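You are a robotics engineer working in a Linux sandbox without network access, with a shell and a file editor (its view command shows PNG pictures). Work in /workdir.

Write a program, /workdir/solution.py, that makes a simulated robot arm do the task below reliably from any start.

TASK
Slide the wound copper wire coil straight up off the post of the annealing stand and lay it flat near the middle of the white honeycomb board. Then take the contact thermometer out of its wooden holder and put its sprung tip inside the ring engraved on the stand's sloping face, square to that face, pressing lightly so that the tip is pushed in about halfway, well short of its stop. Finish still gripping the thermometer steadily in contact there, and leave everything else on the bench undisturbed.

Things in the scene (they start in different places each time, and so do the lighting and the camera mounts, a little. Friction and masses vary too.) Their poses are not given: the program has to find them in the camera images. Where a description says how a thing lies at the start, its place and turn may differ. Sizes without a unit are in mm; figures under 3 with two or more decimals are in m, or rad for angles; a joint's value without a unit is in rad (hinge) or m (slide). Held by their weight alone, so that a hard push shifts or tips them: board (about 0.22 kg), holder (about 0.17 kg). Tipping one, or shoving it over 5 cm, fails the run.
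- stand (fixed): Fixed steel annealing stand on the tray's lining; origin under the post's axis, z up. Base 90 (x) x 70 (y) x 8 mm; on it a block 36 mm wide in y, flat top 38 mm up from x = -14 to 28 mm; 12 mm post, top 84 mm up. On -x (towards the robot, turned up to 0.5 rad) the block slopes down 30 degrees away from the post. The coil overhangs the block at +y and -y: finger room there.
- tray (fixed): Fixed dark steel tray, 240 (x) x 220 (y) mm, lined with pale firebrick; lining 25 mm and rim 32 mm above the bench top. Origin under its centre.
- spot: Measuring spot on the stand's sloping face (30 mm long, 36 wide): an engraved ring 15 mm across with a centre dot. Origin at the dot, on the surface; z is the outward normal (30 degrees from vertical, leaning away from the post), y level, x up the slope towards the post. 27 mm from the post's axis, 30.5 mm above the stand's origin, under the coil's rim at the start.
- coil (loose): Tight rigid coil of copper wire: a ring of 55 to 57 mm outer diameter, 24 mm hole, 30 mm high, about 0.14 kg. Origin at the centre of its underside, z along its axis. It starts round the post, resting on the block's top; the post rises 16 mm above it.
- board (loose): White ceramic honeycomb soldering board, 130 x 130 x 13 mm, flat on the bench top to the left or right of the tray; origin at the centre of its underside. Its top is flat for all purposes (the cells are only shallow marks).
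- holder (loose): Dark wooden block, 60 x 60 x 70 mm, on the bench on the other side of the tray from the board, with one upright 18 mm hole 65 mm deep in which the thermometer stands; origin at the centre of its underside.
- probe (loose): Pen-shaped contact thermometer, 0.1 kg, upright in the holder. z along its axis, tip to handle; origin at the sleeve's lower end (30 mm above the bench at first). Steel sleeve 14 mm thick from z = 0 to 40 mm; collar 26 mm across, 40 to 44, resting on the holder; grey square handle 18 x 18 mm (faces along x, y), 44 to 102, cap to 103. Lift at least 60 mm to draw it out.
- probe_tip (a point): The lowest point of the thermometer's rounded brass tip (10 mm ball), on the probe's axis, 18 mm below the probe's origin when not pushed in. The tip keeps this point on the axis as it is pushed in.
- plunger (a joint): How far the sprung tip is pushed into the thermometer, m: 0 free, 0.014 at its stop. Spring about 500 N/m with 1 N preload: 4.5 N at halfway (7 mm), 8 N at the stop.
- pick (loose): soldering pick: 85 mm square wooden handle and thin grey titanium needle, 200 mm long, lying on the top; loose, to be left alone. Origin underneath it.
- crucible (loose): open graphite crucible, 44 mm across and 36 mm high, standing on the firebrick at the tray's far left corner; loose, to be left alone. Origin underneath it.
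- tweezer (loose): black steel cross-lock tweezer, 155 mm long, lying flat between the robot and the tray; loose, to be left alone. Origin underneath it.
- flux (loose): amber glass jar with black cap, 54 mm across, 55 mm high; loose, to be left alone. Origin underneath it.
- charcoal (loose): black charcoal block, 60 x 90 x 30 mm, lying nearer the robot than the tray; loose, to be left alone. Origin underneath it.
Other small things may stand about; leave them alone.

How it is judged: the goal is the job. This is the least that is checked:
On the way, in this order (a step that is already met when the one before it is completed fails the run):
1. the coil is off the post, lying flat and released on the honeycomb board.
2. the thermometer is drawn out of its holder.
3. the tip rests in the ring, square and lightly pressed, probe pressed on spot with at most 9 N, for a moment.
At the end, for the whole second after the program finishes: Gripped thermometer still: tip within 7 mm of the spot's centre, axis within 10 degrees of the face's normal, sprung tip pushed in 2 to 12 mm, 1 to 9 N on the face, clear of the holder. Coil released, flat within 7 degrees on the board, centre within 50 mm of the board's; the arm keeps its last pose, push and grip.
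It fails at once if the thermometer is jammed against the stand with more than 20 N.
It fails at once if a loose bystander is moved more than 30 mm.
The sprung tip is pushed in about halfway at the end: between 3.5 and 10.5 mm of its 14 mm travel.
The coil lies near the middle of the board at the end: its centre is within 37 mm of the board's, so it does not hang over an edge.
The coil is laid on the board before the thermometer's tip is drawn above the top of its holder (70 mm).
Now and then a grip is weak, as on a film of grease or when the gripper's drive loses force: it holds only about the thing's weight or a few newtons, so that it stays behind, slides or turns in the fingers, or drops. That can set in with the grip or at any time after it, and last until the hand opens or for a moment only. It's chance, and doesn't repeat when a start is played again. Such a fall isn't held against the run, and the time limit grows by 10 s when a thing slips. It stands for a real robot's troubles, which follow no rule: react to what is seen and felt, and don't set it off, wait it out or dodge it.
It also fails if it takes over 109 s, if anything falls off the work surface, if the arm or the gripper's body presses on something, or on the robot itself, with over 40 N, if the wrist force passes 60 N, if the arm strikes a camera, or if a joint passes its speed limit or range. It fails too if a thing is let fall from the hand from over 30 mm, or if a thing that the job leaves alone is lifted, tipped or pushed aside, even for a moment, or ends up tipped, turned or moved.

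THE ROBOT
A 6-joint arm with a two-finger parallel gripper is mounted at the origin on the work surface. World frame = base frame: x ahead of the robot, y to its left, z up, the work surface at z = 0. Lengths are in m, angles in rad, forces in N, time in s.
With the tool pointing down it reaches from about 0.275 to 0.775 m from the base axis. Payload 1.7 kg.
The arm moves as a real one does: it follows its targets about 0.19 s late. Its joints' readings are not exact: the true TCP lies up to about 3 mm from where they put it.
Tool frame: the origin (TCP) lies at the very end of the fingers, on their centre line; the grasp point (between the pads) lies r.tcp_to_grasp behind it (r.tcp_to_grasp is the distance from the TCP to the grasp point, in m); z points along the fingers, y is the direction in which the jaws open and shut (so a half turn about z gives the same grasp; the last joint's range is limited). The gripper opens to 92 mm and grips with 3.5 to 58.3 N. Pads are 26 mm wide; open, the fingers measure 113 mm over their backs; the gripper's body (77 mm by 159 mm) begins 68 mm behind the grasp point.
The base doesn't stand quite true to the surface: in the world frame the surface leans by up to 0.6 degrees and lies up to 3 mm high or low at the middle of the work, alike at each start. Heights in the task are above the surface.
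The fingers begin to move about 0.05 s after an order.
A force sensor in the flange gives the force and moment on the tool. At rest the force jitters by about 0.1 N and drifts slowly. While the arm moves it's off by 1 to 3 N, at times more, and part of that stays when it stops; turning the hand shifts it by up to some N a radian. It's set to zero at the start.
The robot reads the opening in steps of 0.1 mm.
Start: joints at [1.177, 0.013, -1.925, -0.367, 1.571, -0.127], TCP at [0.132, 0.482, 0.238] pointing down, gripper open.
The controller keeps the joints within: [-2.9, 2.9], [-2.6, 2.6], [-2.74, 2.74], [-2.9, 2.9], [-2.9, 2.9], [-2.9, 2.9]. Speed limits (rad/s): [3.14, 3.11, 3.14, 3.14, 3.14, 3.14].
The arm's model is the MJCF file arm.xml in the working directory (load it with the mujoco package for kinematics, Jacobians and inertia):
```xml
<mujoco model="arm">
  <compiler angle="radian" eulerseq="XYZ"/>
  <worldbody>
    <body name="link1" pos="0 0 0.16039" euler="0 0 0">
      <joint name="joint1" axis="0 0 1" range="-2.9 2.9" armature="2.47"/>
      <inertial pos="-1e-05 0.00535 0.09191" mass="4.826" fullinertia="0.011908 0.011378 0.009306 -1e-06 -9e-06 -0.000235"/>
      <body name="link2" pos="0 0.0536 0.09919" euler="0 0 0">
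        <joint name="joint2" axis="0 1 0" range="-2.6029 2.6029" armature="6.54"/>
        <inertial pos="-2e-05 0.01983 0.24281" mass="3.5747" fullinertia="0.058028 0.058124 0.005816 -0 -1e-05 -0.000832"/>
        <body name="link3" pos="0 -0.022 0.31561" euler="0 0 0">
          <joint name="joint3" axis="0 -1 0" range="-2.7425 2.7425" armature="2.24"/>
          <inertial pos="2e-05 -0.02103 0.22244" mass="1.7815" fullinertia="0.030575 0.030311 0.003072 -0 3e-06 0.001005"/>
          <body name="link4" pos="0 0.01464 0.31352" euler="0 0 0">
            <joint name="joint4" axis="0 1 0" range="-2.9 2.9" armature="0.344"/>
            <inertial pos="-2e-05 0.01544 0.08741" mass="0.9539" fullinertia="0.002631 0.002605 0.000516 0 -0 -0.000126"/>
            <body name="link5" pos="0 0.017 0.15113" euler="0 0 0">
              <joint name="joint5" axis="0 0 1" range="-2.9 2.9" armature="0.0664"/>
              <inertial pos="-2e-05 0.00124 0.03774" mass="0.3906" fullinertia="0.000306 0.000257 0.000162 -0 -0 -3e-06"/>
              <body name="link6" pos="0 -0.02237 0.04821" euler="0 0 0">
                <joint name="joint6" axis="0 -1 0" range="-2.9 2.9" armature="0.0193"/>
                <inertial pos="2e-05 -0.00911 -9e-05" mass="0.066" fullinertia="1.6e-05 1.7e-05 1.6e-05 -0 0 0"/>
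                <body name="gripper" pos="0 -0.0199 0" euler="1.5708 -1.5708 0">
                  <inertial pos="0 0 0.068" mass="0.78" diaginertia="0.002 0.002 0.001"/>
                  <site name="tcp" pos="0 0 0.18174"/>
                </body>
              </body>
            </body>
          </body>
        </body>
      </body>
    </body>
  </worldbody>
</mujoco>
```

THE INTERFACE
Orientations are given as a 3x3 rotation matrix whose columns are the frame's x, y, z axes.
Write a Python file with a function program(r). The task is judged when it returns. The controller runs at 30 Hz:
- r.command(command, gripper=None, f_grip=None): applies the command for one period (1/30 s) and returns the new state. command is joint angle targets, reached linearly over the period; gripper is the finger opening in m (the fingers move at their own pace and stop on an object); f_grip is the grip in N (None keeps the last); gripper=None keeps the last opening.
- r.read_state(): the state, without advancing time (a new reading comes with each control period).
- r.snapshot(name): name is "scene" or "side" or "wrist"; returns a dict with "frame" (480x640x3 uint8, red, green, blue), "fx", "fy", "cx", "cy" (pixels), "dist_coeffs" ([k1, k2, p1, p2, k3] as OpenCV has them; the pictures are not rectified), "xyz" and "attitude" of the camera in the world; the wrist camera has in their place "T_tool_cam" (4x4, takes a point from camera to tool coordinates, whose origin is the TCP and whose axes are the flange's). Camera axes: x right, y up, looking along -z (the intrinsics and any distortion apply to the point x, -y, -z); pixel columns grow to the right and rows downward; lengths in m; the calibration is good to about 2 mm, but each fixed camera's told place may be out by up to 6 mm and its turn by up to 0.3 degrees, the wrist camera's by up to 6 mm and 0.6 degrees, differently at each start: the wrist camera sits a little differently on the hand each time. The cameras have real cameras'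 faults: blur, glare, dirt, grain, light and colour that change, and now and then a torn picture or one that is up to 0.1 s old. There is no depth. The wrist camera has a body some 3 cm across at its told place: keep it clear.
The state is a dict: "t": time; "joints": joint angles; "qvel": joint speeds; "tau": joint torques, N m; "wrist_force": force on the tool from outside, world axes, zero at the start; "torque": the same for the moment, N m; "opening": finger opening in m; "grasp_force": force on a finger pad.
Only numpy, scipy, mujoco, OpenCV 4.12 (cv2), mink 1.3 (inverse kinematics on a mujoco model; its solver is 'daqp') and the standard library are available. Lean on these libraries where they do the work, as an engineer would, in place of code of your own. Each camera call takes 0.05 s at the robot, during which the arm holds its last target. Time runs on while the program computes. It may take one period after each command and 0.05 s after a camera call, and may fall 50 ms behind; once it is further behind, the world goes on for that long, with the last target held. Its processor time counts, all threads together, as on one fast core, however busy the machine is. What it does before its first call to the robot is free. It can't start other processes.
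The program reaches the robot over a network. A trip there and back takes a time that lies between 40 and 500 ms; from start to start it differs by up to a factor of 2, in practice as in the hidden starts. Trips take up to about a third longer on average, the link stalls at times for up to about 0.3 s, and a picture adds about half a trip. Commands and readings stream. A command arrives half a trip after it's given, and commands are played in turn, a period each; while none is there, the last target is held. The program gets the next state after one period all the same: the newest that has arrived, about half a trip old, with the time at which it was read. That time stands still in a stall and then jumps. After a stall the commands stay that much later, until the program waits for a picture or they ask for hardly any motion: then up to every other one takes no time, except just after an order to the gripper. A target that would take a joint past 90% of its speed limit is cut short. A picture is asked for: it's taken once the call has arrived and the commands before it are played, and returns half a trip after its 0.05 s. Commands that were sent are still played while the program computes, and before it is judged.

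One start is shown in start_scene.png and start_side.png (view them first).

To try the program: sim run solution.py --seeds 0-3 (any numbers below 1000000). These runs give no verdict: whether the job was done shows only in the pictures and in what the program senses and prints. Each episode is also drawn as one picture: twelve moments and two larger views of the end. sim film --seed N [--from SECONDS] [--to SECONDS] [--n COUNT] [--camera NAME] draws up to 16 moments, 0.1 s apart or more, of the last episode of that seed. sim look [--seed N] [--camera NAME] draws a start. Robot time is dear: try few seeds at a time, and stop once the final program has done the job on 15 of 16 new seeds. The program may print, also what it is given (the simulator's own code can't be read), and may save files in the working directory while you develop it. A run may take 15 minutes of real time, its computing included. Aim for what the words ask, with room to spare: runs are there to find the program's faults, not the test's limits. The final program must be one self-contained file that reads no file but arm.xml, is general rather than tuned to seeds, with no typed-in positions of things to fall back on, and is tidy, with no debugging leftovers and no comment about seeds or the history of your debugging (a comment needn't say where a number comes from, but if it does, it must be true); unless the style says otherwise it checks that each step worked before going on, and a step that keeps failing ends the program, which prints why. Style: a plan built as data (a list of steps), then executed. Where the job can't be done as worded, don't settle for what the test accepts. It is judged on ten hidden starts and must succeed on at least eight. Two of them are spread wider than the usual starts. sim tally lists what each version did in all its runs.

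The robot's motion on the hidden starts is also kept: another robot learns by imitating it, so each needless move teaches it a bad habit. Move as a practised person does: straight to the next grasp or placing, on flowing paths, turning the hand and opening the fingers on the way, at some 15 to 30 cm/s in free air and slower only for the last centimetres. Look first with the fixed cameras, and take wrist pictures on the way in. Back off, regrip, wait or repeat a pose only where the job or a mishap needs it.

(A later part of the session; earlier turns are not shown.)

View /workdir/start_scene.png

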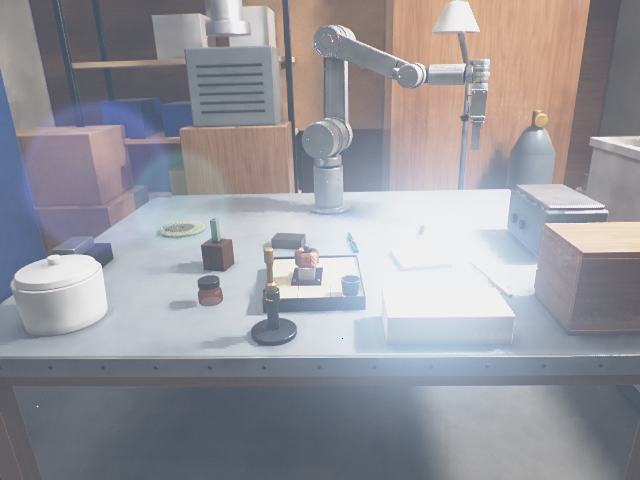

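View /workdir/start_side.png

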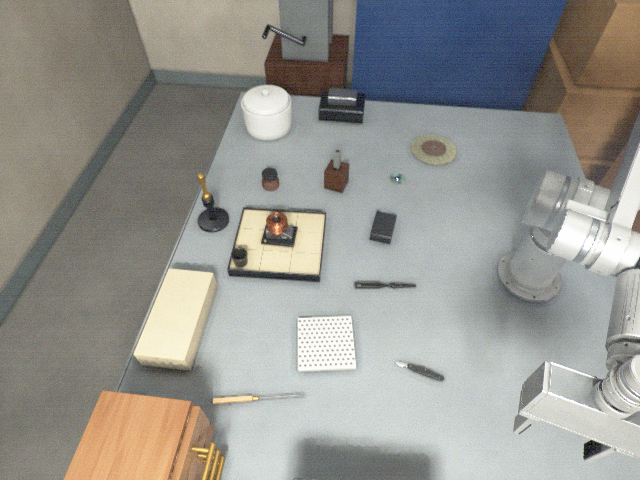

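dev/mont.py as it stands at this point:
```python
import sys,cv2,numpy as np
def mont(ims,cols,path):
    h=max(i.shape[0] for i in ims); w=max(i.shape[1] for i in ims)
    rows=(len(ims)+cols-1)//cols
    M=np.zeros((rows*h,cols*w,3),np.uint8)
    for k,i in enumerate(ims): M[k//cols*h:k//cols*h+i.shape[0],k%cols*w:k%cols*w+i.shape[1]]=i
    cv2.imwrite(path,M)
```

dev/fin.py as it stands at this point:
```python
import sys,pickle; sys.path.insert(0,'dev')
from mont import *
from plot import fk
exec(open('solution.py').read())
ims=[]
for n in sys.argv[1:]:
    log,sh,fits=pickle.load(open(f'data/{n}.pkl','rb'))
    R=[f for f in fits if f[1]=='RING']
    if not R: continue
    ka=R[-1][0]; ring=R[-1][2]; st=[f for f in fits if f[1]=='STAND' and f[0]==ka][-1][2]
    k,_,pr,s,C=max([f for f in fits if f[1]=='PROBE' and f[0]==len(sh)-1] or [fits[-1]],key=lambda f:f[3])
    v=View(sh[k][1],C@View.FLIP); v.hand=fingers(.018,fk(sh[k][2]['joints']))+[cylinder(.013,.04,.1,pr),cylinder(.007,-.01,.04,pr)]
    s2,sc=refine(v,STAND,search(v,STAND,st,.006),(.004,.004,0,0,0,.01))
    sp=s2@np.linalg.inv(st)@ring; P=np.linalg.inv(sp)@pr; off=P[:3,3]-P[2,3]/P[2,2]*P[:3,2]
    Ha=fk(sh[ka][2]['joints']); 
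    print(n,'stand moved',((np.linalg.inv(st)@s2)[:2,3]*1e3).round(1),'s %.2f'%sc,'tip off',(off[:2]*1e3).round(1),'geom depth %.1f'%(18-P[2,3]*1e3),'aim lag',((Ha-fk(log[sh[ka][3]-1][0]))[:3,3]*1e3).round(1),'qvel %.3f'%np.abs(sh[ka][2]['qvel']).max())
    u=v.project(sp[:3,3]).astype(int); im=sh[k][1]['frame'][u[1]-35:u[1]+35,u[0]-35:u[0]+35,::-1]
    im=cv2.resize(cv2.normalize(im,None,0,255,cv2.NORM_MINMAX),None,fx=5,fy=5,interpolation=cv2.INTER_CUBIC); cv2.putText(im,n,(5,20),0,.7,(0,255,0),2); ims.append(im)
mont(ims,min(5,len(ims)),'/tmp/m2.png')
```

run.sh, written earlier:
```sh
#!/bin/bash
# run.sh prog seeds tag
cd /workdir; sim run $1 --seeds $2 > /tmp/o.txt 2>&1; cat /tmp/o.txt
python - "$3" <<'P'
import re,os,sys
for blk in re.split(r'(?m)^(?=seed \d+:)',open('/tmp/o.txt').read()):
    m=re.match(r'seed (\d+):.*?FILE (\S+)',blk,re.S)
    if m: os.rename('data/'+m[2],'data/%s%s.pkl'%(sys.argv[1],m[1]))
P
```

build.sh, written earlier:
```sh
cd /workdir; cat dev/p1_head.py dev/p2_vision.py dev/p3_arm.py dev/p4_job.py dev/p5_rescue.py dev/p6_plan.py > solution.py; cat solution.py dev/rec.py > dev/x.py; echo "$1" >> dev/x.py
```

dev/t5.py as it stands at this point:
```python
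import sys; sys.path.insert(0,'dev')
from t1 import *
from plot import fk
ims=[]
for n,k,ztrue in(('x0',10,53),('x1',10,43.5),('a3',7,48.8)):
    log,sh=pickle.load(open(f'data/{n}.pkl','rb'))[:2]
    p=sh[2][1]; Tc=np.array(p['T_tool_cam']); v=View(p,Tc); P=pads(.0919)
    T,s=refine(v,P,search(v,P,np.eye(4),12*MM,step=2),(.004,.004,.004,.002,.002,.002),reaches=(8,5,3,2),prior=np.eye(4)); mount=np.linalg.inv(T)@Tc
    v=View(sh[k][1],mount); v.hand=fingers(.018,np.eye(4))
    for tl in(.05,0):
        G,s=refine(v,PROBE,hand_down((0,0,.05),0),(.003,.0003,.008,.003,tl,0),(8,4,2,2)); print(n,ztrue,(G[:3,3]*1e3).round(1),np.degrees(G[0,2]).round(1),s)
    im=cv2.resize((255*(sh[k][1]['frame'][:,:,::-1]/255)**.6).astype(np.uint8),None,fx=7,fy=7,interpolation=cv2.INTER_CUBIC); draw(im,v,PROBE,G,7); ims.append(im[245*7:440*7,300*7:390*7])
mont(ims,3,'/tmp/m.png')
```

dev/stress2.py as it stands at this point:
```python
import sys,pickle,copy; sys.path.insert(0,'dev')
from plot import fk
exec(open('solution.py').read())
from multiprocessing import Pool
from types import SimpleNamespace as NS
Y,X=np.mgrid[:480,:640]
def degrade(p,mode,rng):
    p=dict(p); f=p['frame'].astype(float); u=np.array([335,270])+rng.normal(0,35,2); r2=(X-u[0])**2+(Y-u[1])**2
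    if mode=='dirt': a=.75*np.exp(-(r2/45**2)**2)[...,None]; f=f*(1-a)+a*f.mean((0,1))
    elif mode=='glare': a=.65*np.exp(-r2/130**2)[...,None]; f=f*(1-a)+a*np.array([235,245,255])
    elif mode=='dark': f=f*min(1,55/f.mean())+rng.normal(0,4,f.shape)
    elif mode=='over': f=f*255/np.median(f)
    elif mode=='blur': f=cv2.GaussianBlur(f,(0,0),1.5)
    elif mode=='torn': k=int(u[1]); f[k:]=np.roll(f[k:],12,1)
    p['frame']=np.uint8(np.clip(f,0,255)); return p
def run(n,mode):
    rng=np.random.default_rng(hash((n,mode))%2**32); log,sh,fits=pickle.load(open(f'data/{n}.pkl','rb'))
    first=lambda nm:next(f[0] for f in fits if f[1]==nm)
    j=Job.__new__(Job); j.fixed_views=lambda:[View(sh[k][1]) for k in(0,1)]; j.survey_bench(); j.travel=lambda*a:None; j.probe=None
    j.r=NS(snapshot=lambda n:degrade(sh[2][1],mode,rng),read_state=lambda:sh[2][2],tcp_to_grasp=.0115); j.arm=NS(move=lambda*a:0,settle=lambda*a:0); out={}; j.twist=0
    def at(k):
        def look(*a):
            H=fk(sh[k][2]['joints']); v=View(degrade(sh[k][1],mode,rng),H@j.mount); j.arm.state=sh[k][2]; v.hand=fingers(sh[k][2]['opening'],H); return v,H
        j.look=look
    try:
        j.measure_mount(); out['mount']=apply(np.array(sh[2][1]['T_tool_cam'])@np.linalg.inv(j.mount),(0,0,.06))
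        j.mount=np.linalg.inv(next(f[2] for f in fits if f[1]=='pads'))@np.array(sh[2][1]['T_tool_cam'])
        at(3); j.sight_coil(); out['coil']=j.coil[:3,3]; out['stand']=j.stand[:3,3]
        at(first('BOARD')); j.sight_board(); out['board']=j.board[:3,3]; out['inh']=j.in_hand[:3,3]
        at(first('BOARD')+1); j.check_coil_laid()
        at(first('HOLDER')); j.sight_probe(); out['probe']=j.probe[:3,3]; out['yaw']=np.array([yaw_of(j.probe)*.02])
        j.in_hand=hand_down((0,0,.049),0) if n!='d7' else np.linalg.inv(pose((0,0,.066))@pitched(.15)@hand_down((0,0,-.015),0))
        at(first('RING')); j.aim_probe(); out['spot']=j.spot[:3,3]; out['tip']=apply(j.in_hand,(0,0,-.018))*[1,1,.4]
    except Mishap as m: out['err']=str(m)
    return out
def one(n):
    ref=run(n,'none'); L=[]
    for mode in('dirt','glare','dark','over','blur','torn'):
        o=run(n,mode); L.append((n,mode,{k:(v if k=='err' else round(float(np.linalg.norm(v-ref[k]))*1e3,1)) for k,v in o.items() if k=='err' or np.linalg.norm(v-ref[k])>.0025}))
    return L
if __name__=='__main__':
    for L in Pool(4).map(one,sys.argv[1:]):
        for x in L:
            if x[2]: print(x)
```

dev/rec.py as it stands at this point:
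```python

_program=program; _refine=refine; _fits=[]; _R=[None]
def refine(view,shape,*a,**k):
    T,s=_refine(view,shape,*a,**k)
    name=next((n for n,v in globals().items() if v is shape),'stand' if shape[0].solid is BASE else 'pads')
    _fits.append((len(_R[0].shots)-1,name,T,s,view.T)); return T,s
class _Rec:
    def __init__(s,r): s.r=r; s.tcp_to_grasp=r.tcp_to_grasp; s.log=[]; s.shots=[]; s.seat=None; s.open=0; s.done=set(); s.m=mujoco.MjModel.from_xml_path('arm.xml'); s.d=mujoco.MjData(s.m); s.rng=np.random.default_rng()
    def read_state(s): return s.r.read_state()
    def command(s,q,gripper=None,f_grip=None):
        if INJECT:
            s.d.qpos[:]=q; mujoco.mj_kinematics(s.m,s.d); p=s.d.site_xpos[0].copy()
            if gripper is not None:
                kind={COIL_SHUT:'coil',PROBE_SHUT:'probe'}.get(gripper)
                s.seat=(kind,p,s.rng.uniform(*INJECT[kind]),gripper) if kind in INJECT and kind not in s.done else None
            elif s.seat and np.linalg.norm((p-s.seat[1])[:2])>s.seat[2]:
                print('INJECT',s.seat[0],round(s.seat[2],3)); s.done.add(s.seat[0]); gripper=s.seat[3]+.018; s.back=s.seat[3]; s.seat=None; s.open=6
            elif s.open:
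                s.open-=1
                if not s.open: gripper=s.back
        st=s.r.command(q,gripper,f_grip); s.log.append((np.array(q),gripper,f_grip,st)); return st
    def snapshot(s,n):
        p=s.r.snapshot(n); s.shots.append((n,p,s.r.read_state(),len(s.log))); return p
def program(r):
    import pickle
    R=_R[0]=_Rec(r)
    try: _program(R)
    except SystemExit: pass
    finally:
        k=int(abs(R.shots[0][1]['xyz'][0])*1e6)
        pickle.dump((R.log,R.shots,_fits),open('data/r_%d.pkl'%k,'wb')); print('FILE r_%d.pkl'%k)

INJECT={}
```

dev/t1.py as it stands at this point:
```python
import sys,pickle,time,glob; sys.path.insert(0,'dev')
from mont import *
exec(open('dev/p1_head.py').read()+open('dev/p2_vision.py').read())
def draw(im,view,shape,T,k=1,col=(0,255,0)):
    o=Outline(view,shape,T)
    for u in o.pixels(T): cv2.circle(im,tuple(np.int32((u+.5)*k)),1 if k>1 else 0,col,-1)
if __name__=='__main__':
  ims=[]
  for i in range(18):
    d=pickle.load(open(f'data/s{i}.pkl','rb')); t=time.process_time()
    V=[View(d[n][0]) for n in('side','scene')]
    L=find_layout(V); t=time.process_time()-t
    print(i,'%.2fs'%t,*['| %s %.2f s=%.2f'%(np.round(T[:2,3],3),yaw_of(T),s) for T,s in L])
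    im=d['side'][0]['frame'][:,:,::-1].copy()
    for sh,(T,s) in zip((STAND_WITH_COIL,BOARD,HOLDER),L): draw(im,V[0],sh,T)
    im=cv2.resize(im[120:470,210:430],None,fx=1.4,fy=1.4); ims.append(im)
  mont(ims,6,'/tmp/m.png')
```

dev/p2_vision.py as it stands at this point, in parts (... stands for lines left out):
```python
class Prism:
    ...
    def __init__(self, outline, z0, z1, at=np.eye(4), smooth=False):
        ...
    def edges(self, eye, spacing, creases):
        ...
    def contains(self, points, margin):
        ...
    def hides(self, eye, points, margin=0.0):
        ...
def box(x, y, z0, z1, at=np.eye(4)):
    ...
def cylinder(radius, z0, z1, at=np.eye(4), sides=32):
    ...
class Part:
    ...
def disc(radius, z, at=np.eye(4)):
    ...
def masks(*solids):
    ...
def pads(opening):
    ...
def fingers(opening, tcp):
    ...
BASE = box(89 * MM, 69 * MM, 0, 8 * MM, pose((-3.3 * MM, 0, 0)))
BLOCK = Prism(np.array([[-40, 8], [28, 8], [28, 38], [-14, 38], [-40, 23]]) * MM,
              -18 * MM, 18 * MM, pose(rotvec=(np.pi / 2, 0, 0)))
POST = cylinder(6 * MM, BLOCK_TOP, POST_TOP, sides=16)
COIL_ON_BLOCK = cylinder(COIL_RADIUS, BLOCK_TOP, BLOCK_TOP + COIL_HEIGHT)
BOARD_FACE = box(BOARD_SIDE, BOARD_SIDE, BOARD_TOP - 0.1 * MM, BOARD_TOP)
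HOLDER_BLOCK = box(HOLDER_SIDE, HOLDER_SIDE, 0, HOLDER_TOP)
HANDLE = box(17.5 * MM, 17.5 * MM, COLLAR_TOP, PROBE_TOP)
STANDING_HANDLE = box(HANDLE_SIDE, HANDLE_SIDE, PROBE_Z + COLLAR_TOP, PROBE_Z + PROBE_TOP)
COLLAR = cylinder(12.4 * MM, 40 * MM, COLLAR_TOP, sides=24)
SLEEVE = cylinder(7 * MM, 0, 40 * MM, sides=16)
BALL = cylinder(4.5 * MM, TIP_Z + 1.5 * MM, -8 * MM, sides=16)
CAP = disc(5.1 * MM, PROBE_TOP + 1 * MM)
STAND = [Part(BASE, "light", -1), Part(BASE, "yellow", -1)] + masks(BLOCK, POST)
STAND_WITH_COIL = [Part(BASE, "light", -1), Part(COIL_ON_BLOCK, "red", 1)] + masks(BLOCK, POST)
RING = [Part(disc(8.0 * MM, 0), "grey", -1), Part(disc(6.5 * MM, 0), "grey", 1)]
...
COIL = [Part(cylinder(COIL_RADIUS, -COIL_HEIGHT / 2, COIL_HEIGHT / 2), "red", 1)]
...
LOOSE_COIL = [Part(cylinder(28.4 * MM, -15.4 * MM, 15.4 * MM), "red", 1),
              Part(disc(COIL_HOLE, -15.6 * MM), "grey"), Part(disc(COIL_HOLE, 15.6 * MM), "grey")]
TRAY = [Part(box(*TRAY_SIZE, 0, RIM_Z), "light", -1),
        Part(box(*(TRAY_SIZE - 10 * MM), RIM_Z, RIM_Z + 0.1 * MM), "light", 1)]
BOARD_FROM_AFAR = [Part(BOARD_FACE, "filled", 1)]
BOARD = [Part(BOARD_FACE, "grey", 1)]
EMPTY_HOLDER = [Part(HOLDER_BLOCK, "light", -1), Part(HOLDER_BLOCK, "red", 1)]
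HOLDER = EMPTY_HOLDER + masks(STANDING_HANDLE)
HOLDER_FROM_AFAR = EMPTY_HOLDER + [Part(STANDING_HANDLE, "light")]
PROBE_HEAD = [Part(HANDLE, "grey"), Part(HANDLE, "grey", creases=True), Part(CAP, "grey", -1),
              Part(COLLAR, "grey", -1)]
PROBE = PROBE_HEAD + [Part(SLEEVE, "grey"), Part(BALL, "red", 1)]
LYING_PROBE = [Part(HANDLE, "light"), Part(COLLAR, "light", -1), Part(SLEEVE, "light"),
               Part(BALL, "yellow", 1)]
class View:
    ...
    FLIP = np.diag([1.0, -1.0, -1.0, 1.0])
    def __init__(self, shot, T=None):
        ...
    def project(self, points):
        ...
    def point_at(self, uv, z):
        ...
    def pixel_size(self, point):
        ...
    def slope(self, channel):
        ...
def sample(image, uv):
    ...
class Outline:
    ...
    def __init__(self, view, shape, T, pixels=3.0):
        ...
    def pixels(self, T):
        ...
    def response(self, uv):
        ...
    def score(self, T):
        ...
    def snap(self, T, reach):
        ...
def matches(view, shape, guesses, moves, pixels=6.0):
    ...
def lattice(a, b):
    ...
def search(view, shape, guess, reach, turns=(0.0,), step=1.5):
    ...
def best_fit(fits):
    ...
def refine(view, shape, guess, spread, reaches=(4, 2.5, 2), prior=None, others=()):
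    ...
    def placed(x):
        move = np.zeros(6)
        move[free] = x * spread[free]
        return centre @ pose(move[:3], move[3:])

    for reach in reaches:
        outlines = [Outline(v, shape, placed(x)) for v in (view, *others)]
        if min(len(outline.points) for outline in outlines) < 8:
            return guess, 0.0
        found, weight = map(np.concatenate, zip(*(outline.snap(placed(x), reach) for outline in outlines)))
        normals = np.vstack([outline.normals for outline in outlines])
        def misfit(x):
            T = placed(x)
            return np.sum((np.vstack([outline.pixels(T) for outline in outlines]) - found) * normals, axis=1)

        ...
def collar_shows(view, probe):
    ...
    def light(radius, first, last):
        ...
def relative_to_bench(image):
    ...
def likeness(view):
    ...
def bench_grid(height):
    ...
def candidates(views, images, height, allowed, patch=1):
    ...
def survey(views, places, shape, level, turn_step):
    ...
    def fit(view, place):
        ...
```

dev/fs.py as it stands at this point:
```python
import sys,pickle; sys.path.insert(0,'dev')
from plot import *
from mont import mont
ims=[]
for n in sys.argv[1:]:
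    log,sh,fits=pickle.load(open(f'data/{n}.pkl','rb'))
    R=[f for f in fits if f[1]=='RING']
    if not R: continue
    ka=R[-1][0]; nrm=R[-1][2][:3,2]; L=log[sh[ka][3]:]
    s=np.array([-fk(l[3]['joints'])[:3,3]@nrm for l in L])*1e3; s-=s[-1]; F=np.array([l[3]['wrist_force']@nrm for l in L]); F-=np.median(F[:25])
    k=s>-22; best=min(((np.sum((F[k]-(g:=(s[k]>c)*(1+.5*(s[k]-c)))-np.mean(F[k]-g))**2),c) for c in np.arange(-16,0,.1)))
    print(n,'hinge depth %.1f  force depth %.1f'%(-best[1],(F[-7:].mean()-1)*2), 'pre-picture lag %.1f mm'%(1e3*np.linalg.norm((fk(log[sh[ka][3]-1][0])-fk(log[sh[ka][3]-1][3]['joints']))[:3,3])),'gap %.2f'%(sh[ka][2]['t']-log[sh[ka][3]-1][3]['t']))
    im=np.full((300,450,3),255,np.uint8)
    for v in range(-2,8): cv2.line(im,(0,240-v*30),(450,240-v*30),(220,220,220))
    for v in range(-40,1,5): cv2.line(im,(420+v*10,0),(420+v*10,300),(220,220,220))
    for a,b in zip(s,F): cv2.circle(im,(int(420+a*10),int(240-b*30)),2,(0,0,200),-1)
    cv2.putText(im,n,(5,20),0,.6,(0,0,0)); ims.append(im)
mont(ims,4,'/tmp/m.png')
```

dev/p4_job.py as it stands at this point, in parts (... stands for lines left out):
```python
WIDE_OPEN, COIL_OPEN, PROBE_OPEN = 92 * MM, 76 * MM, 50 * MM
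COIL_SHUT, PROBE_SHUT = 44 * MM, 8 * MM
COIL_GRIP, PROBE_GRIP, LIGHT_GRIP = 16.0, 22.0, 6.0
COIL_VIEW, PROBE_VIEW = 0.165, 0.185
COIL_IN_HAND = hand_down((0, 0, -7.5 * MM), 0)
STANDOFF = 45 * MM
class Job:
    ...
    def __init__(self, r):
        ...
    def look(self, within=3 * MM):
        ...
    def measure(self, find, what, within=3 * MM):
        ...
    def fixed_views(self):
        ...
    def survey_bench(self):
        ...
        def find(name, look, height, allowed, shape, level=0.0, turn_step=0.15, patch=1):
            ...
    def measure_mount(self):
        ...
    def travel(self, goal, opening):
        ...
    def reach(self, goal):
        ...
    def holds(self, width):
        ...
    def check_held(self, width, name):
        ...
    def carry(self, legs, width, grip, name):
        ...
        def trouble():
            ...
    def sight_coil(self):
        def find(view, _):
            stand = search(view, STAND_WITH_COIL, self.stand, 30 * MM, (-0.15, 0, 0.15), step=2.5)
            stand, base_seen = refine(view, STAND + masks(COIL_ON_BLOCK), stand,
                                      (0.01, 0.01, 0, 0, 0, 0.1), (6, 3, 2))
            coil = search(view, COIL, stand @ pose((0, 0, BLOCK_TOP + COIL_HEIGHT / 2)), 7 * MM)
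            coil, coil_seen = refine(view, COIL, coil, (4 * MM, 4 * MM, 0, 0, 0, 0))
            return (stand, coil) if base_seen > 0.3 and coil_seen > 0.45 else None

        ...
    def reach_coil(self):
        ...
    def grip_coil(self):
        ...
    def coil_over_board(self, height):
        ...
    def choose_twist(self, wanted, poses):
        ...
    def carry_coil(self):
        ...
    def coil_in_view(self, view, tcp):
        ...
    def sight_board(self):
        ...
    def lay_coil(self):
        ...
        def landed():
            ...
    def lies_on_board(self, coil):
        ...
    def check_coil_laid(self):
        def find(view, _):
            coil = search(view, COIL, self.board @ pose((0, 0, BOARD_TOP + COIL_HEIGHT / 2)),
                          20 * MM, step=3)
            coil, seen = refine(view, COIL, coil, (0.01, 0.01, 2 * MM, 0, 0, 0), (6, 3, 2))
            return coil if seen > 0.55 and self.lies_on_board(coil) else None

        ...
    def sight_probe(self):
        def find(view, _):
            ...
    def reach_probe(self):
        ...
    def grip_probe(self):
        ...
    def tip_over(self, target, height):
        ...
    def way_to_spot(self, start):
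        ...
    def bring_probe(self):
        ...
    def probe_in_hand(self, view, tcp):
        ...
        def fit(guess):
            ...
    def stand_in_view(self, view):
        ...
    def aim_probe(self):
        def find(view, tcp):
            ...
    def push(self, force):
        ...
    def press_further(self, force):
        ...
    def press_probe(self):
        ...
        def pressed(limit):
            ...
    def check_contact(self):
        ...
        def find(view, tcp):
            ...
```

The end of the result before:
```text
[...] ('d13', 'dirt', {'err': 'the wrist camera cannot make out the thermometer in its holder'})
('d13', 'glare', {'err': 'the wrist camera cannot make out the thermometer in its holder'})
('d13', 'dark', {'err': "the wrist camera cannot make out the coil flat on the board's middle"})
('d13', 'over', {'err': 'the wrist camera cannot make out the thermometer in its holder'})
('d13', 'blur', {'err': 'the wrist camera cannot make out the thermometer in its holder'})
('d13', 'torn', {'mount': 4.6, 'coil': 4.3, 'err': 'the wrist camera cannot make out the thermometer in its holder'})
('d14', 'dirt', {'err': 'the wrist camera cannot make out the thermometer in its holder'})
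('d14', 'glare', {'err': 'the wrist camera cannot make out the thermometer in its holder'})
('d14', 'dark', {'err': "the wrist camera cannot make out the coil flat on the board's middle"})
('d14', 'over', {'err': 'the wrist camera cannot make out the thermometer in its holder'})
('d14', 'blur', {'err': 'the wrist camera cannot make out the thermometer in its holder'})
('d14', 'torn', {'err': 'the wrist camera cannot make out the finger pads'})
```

```bash
cd /workdir; sed -i "s/if f\[1\]==nm)/if f[1]==nm and f[0]>2)/" dev/stress2.py; OMP_NUM_THREADS=1 python dev/stress2.py a3 c10 d7 d12 d13 d14; python - <<'E'
import sys,pickle,glob,os; sys.path.insert(0,'dev')
from mont import *
R=[];N=[]
for f in glob.glob('data/*.pkl'):
    d=pickle.load(open(f,'rb'))
    S=[(n,d[n][0]) for n in('side','scene','wrist')] if isinstance(d,dict) else [(s[0],s[1]) for s in d[1]]
    for k,(n,p) in enumerate(S):
        g=cv2.cvtColor(p['frame'],cv2.COLOR_RGB2GRAY).astype(np.float32); gx=cv2.blur(np.diff(g,axis=1),(3,1))
        a,b=gx[:-1],gx[1:]; c=(a*b).sum(1)/np.sqrt((a*a).sum(1)*(b*b).sum(1)+1e-6)
        dip=(np.minimum(c[:-4],c[4:])-c[2:-2])[:410]; R.append((dip.max(),dip.argmax()+2,os.path.basename(f),k,n,p['frame']))
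        if n=='wrist': x=p['frame'].astype(np.float32); N.append((round(float(1.48*np.median(np.abs(x-cv2.blur(x,(5,5))))),1),round(float(g.mean())),os.path.basename(f)))
R.sort(key=lambda r:-r[0]); print(len(R),[r[:5] for r in R[:10]]); print(sorted(N)[-6:],sorted(N,key=lambda x:x[1])[:4])
mont([r[5][:,:,::-1] for r in R[:6]],3,'/tmp/m.png')
E
```

View /tmp/m.png

```text
('a3', 'glare', {'inh': 2.6})
('a3', 'torn', {'err': 'the wrist camera cannot make out the finger pads'})
('c10', 'dark', {'err': "the wrist camera cannot make out the coil flat on the board's middle"})
('c10', 'over', {'err': "the wrist camera cannot make out the coil flat on the board's middle"})
('c10', 'torn', {'mount': 5.1, 'yaw': 2.7, 'err': 'the thermometer has turned 26 degrees in the fingers'})
('d7', 'dark', {'err': 'the wrist camera cannot make out the coil on its post'})
('d7', 'torn', {'mount': 4.9, 'board': 3.5, 'inh': 3.5})
('d12', 'over', {'coil': 3.0})
('d12', 'torn', {'mount': 4.7, 'board': 5.6, 'inh': 10.7})
('d13', 'torn', {'mount': 4.6, 'inh': 2.9, 'err': 'the wrist camera cannot make out the thermometer and the ring'})
('d14', 'dark', {'err': "the wrist camera cannot make out the coil flat on the board's middle"})
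('d14', 'torn', {'mount': 4.8, 'coil': 6.8, 'stand': 8.6, 'board': 8.3, 'inh': 5.0, 'err': 'the wrist camera cannot make out the thermometer and the ring'})
257 [(np.float32(0.5228132), np.int64(365), 'a2.pkl', 0, 'side'), (np.float32(0.5228132), np.int64(365), 's2.pkl', 0, 'side'), (np.float32(0.49682304), np.int64(214), 'b8.pkl', 12, 'scene'), (np.float32(0.42596245), np.int64(204), 'e16.pkl', 1, 'scene'), (np.float32(0.42596245), np.int64(204), 's16.pkl', 1, 'scene'), (np.float32(0.42185476), np.int64(355), 'e16.pkl', 5, 'scene'), (np.float32(0.40591323), np.int64(337), 'a2.pkl', 6, 'scene'), (np.float32(0.39028975), np.int64(183), 'b6.pkl', 12, 'scene'), (np.float32(0.38479596), np.int64(337), 'a2.pkl', 1, 'scene'), (np.float32(0.38479596), np.int64(337), 's2.pkl', 1, 'scene')]
[(1.9, 64, 'x1.pkl'), (1.9, 76, 'x1.pkl'), (1.9, 85, 'd12.pkl'), (1.9, 141, 'b6.pkl'), (2.0, 130, 'b7.pkl'), (2.0, 142, 'b6.pkl')] [(1.9, 64, 'x1.pkl'), (1.8, 65, 'x1.pkl'), (1.8, 70, 'd12.pkl'), (1.5, 71, 'd12.pkl')]
```

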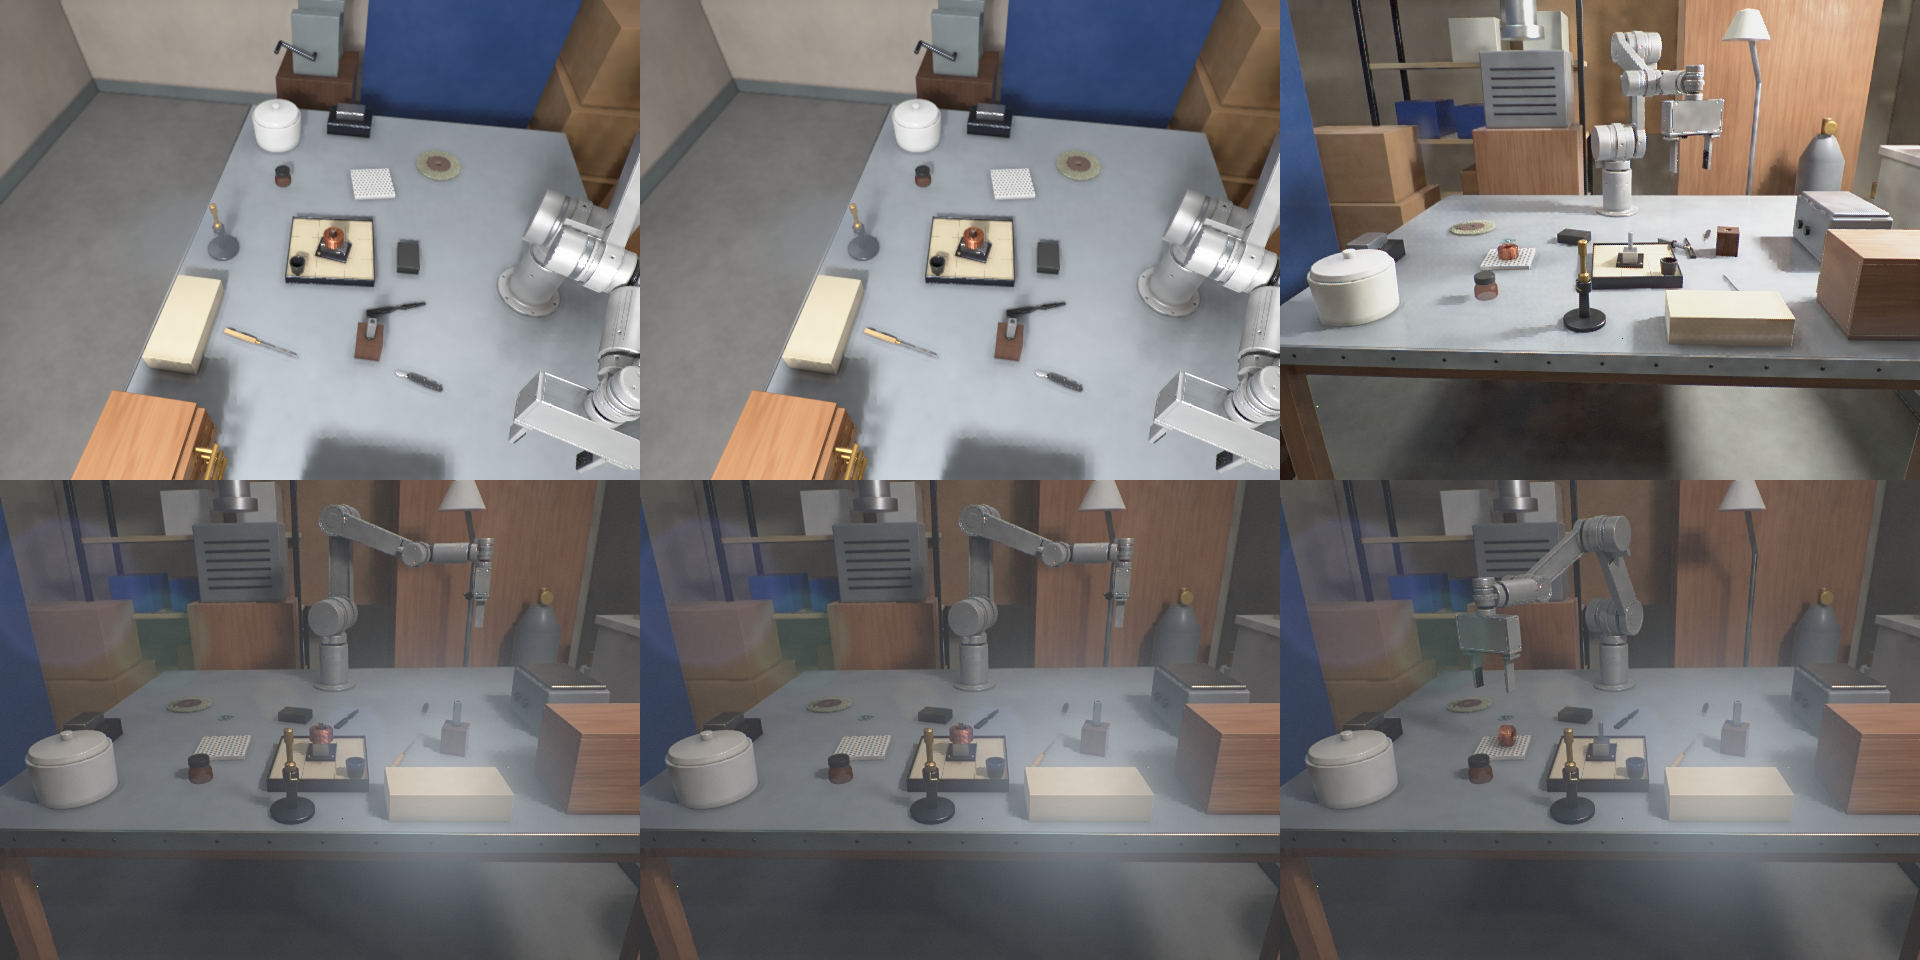

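```bash
cd /workdir; sed -i 's/coil_seen > 0.45/coil_seen > 0.35/; s/if seen > 0.55 and self.lies/if seen > 0.42 and self.lies/' dev/p4_job.py
python - <<'E'
s=open('dev/rec.py').read()
s=s.replace("    try: _program(R)\n","    try:\n        _program(R); R.end=r.snapshot('side'); pickle.dump((R.shots[0][1],R.end),open('data/end_%d.pk'%int(abs(R.shots[0][1]['xyz'][0])*1e6),'wb'))\n")
open('dev/rec.py','w').write(s)
s=open('dev/p2_vision.py').read()
s=s.replace('''        found, weight = map(np.concatenate, zip(*(outline.snap(placed(x), reach) for outline in outlines)))
''','''        snaps = [outline.snap(placed(x), reach) for outline in outlines]
        found, weight = map(np.concatenate, zip(*snaps))
''').replace('''            T = placed(x)
            return np.sum((np.vstack([outline.pixels(T) for outline in outlines]) - found) * normals, axis=1)''','''            pixels = np.vstack([outline.pixels(placed(x)) for outline in outlines])
            return np.sum((pixels - found) * normals, axis=1)''')
open('dev/p2_vision.py','w').write(s)
E
cat > dev/ends.py <<'E'
import sys,pickle; sys.path.insert(0,'dev')
from mont import *
ims=[]
for n in sys.argv[1:]:
    sh=pickle.load(open(f'data/{n}.pkl','rb'))[1]; a,b=pickle.load(open('data/end_%d.pk'%int(abs(sh[0][1]['xyz'][0])*1e6),'rb'))
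    g=[cv2.cvtColor(x['frame'],cv2.COLOR_RGB2GRAY).astype(float)[110:470,180:480] for x in(a,b)]; g=[np.clip(x/np.median(x)*150,0,255) for x in g]
    im=cv2.resize(np.uint8(np.dstack([g[1],g[1],g[0]])),None,fx=1.6,fy=1.6); cv2.putText(im,n,(5,20),0,.7,(0,255,0),2); ims.append(im)
mont(ims,4,'/tmp/m3.png')
E
sh dev/build.sh; dev/run.sh dev/x.py 20-27 f | grep -v "FILE\|drawn\|printed:"; python dev/fin.py f2{0..7}; python dev/fs.py f2{0..7}; python dev/ends.py f2{0..7}
```

View /tmp/m2.png

View /tmp/m3.png

```text
seed 20: ran (29.18 s, 0.58 s of it while the program computed)
  peaks (forces smoothed over 0.04 s; joint_speed as a share of its limit): {'wrist_N': 18.34, 'joint_speed': 0.36}
    20.0 s, bring the thermometer: the grip on the thermometer faded
    the tip is 0.5 mm from the dot and 0.2 degrees off square, pressed with 4.0 N
    Done: the coil lies on the board and the thermometer is held in the ring.
seed 21: ran (27.33 s, 0.93 s of it while the program computed)
  peaks (forces smoothed over 0.04 s; joint_speed as a share of its limit): {'wrist_N': 7.33, 'joint_speed': 0.47}
    19.1 s, bring the thermometer: the grip on the thermometer faded
    the tip is 1.0 mm from the dot and 0.3 degrees off square, pressed with 4.6 N
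    Done: the coil lies on the board and the thermometer is held in the ring.
seed 22: ran (26.38 s, 0.57 s of it while the program computed)
  peaks (forces smoothed over 0.04 s; joint_speed as a share of its limit): {'wrist_N': 6.14, 'joint_speed': 0.42}
    the tip is 0.2 mm from the dot and 1.4 degrees off square, pressed with 4.4 N
    Done: the coil lies on the board and the thermometer is held in the ring.
seed 23: ran (28.62 s, 0.68 s of it while the program computed)
  peaks (forces smoothed over 0.04 s; joint_speed as a share of its limit): {'wrist_N': 7.38, 'joint_speed': 0.39}
    20.0 s, bring the thermometer: the grip on the thermometer faded
    the tip is 0.9 mm from the dot and 0.3 degrees off square, pressed with 3.9 N
    Done: the coil lies on the board and the thermometer is held in the ring.
seed 24: ran (28.5 s, 0.53 s of it while the program computed)
  peaks (forces smoothed over 0.04 s; joint_speed as a share of its limit): {'wrist_N': 13.31, 'joint_speed': 0.35}
    8.1 s, carry the coil: the grip on the coil faded
    the tip is 1.1 mm from the dot and 1.1 degrees off square, pressed with 4.9 N
    Done: the coil lies on the board and the thermometer is held in the ring.
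seed 25: ran (27.91 s, 0.86 s of it while the program computed)
  peaks (forces smoothed over 0.04 s; joint_speed as a share of its limit): {'wrist_N': 6.99, 'joint_speed': 0.32}
    the tip is 1.8 mm from the dot and 0.1 degrees off square, pressed with 4.5 N
    Done: the coil lies on the board and the thermometer is held in the ring.
seed 26: ran (31.33 s, 0.85 s of it while the program computed)
  peaks (forces smoothed over 0.04 s; joint_speed as a share of its limit): {'wrist_N': 16.45, 'joint_speed': 0.42}
    the tip is 0.5 mm from the dot and 0.3 degrees off square, pressed with 4.2 N
    Done: the coil lies on the board and the thermometer is held in the ring.
seed 27: ran (75.68 s, 8.49 s of it while the program computed)
  peaks (forces smoothed over 0.04 s; joint_speed as a share of its limit): {'wrist_N': 9.05, 'joint_speed': 0.44}
    18.7 s, sight the thermometer: the wrist camera cannot make out the thermometer in its holder
    29.7 s, find the thermometer: the thermometer is nowhere to be seen
    32.9 s, sight the thermometer: the wrist camera cannot make out the thermometer in its holder
    42.9 s, find the thermometer: the thermometer is nowhere to be seen
    46.1 s, sight the thermometer: the wrist camera cannot make out the thermometer in its holder
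    56.3 s, find the thermometer: the thermometer is nowhere to be seen
    59.6 s, sight the thermometer: the wrist camera cannot make out the thermometer in its holder
    70.2 s, find the thermometer: the thermometer is nowhere to be seen
    73.5 s, sight the thermometer: the wrist camera cannot make out the thermometer in its holder
    Giving up: the step 'sight the thermometer' keeps failing.
8 run
f20 stand moved [-0.3 -0.2] s 0.78 tip off [0.4 0.2] geom depth 9.9 aim lag [-0.  -0.   0.1] qvel 0.003
f21 stand moved [-0.7  0.3] s 0.58 tip off [ 1.  -0.3] geom depth 11.2 aim lag [-0.1  0.1  0.5] qvel 0.010
f22 stand moved [-0.3 -0.2] s 0.85 tip off [-0.2  0.1] geom depth 4.5 aim lag [-0.1  0.   0.3] qvel 0.006
f23 stand moved [-0.5 -0.4] s 0.86 tip off [1.1 0.2] geom depth 5.4 aim lag [-0.1 -0.1  0.4] qvel 0.007
f24 stand moved [0.9 0.2] s 0.83 tip off [-1.  -0.2] geom depth 7.7 aim lag [-0.1  0.2  0.6] qvel 0.010
f25 stand moved [-1.9 -0.4] s 0.56 tip off [1.4 0.2] geom depth 11.4 aim lag [-0.1 -0.1  0.1] qvel 0.002
f26 stand moved [-0.2 -0.4] s 0.85 tip off [0.4 0.4] geom depth 6.2 aim lag [-0.  -0.   0.1] qvel 0.002
f20 hinge depth 5.7  force depth 6.5 pre-picture lag 2.2 mm gap 0.59
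f21 hinge depth 7.2  force depth 7.7 pre-picture lag 2.2 mm gap 0.39
f22 hinge depth 6.2  force depth 6.9 pre-picture lag 1.7 mm gap 0.44
f23 hinge depth 5.8  force depth 5.9 pre-picture lag 2.4 mm gap 0.43
f24 hinge depth 6.4  force depth 7.6 pre-picture lag 2.4 mm gap 0.43
f25 hinge depth 7.2  force depth 7.1 pre-picture lag 2.3 mm gap 0.43
f26 hinge depth 6.5  force depth 6.4 pre-picture lag 2.3 mm gap 0.61
```

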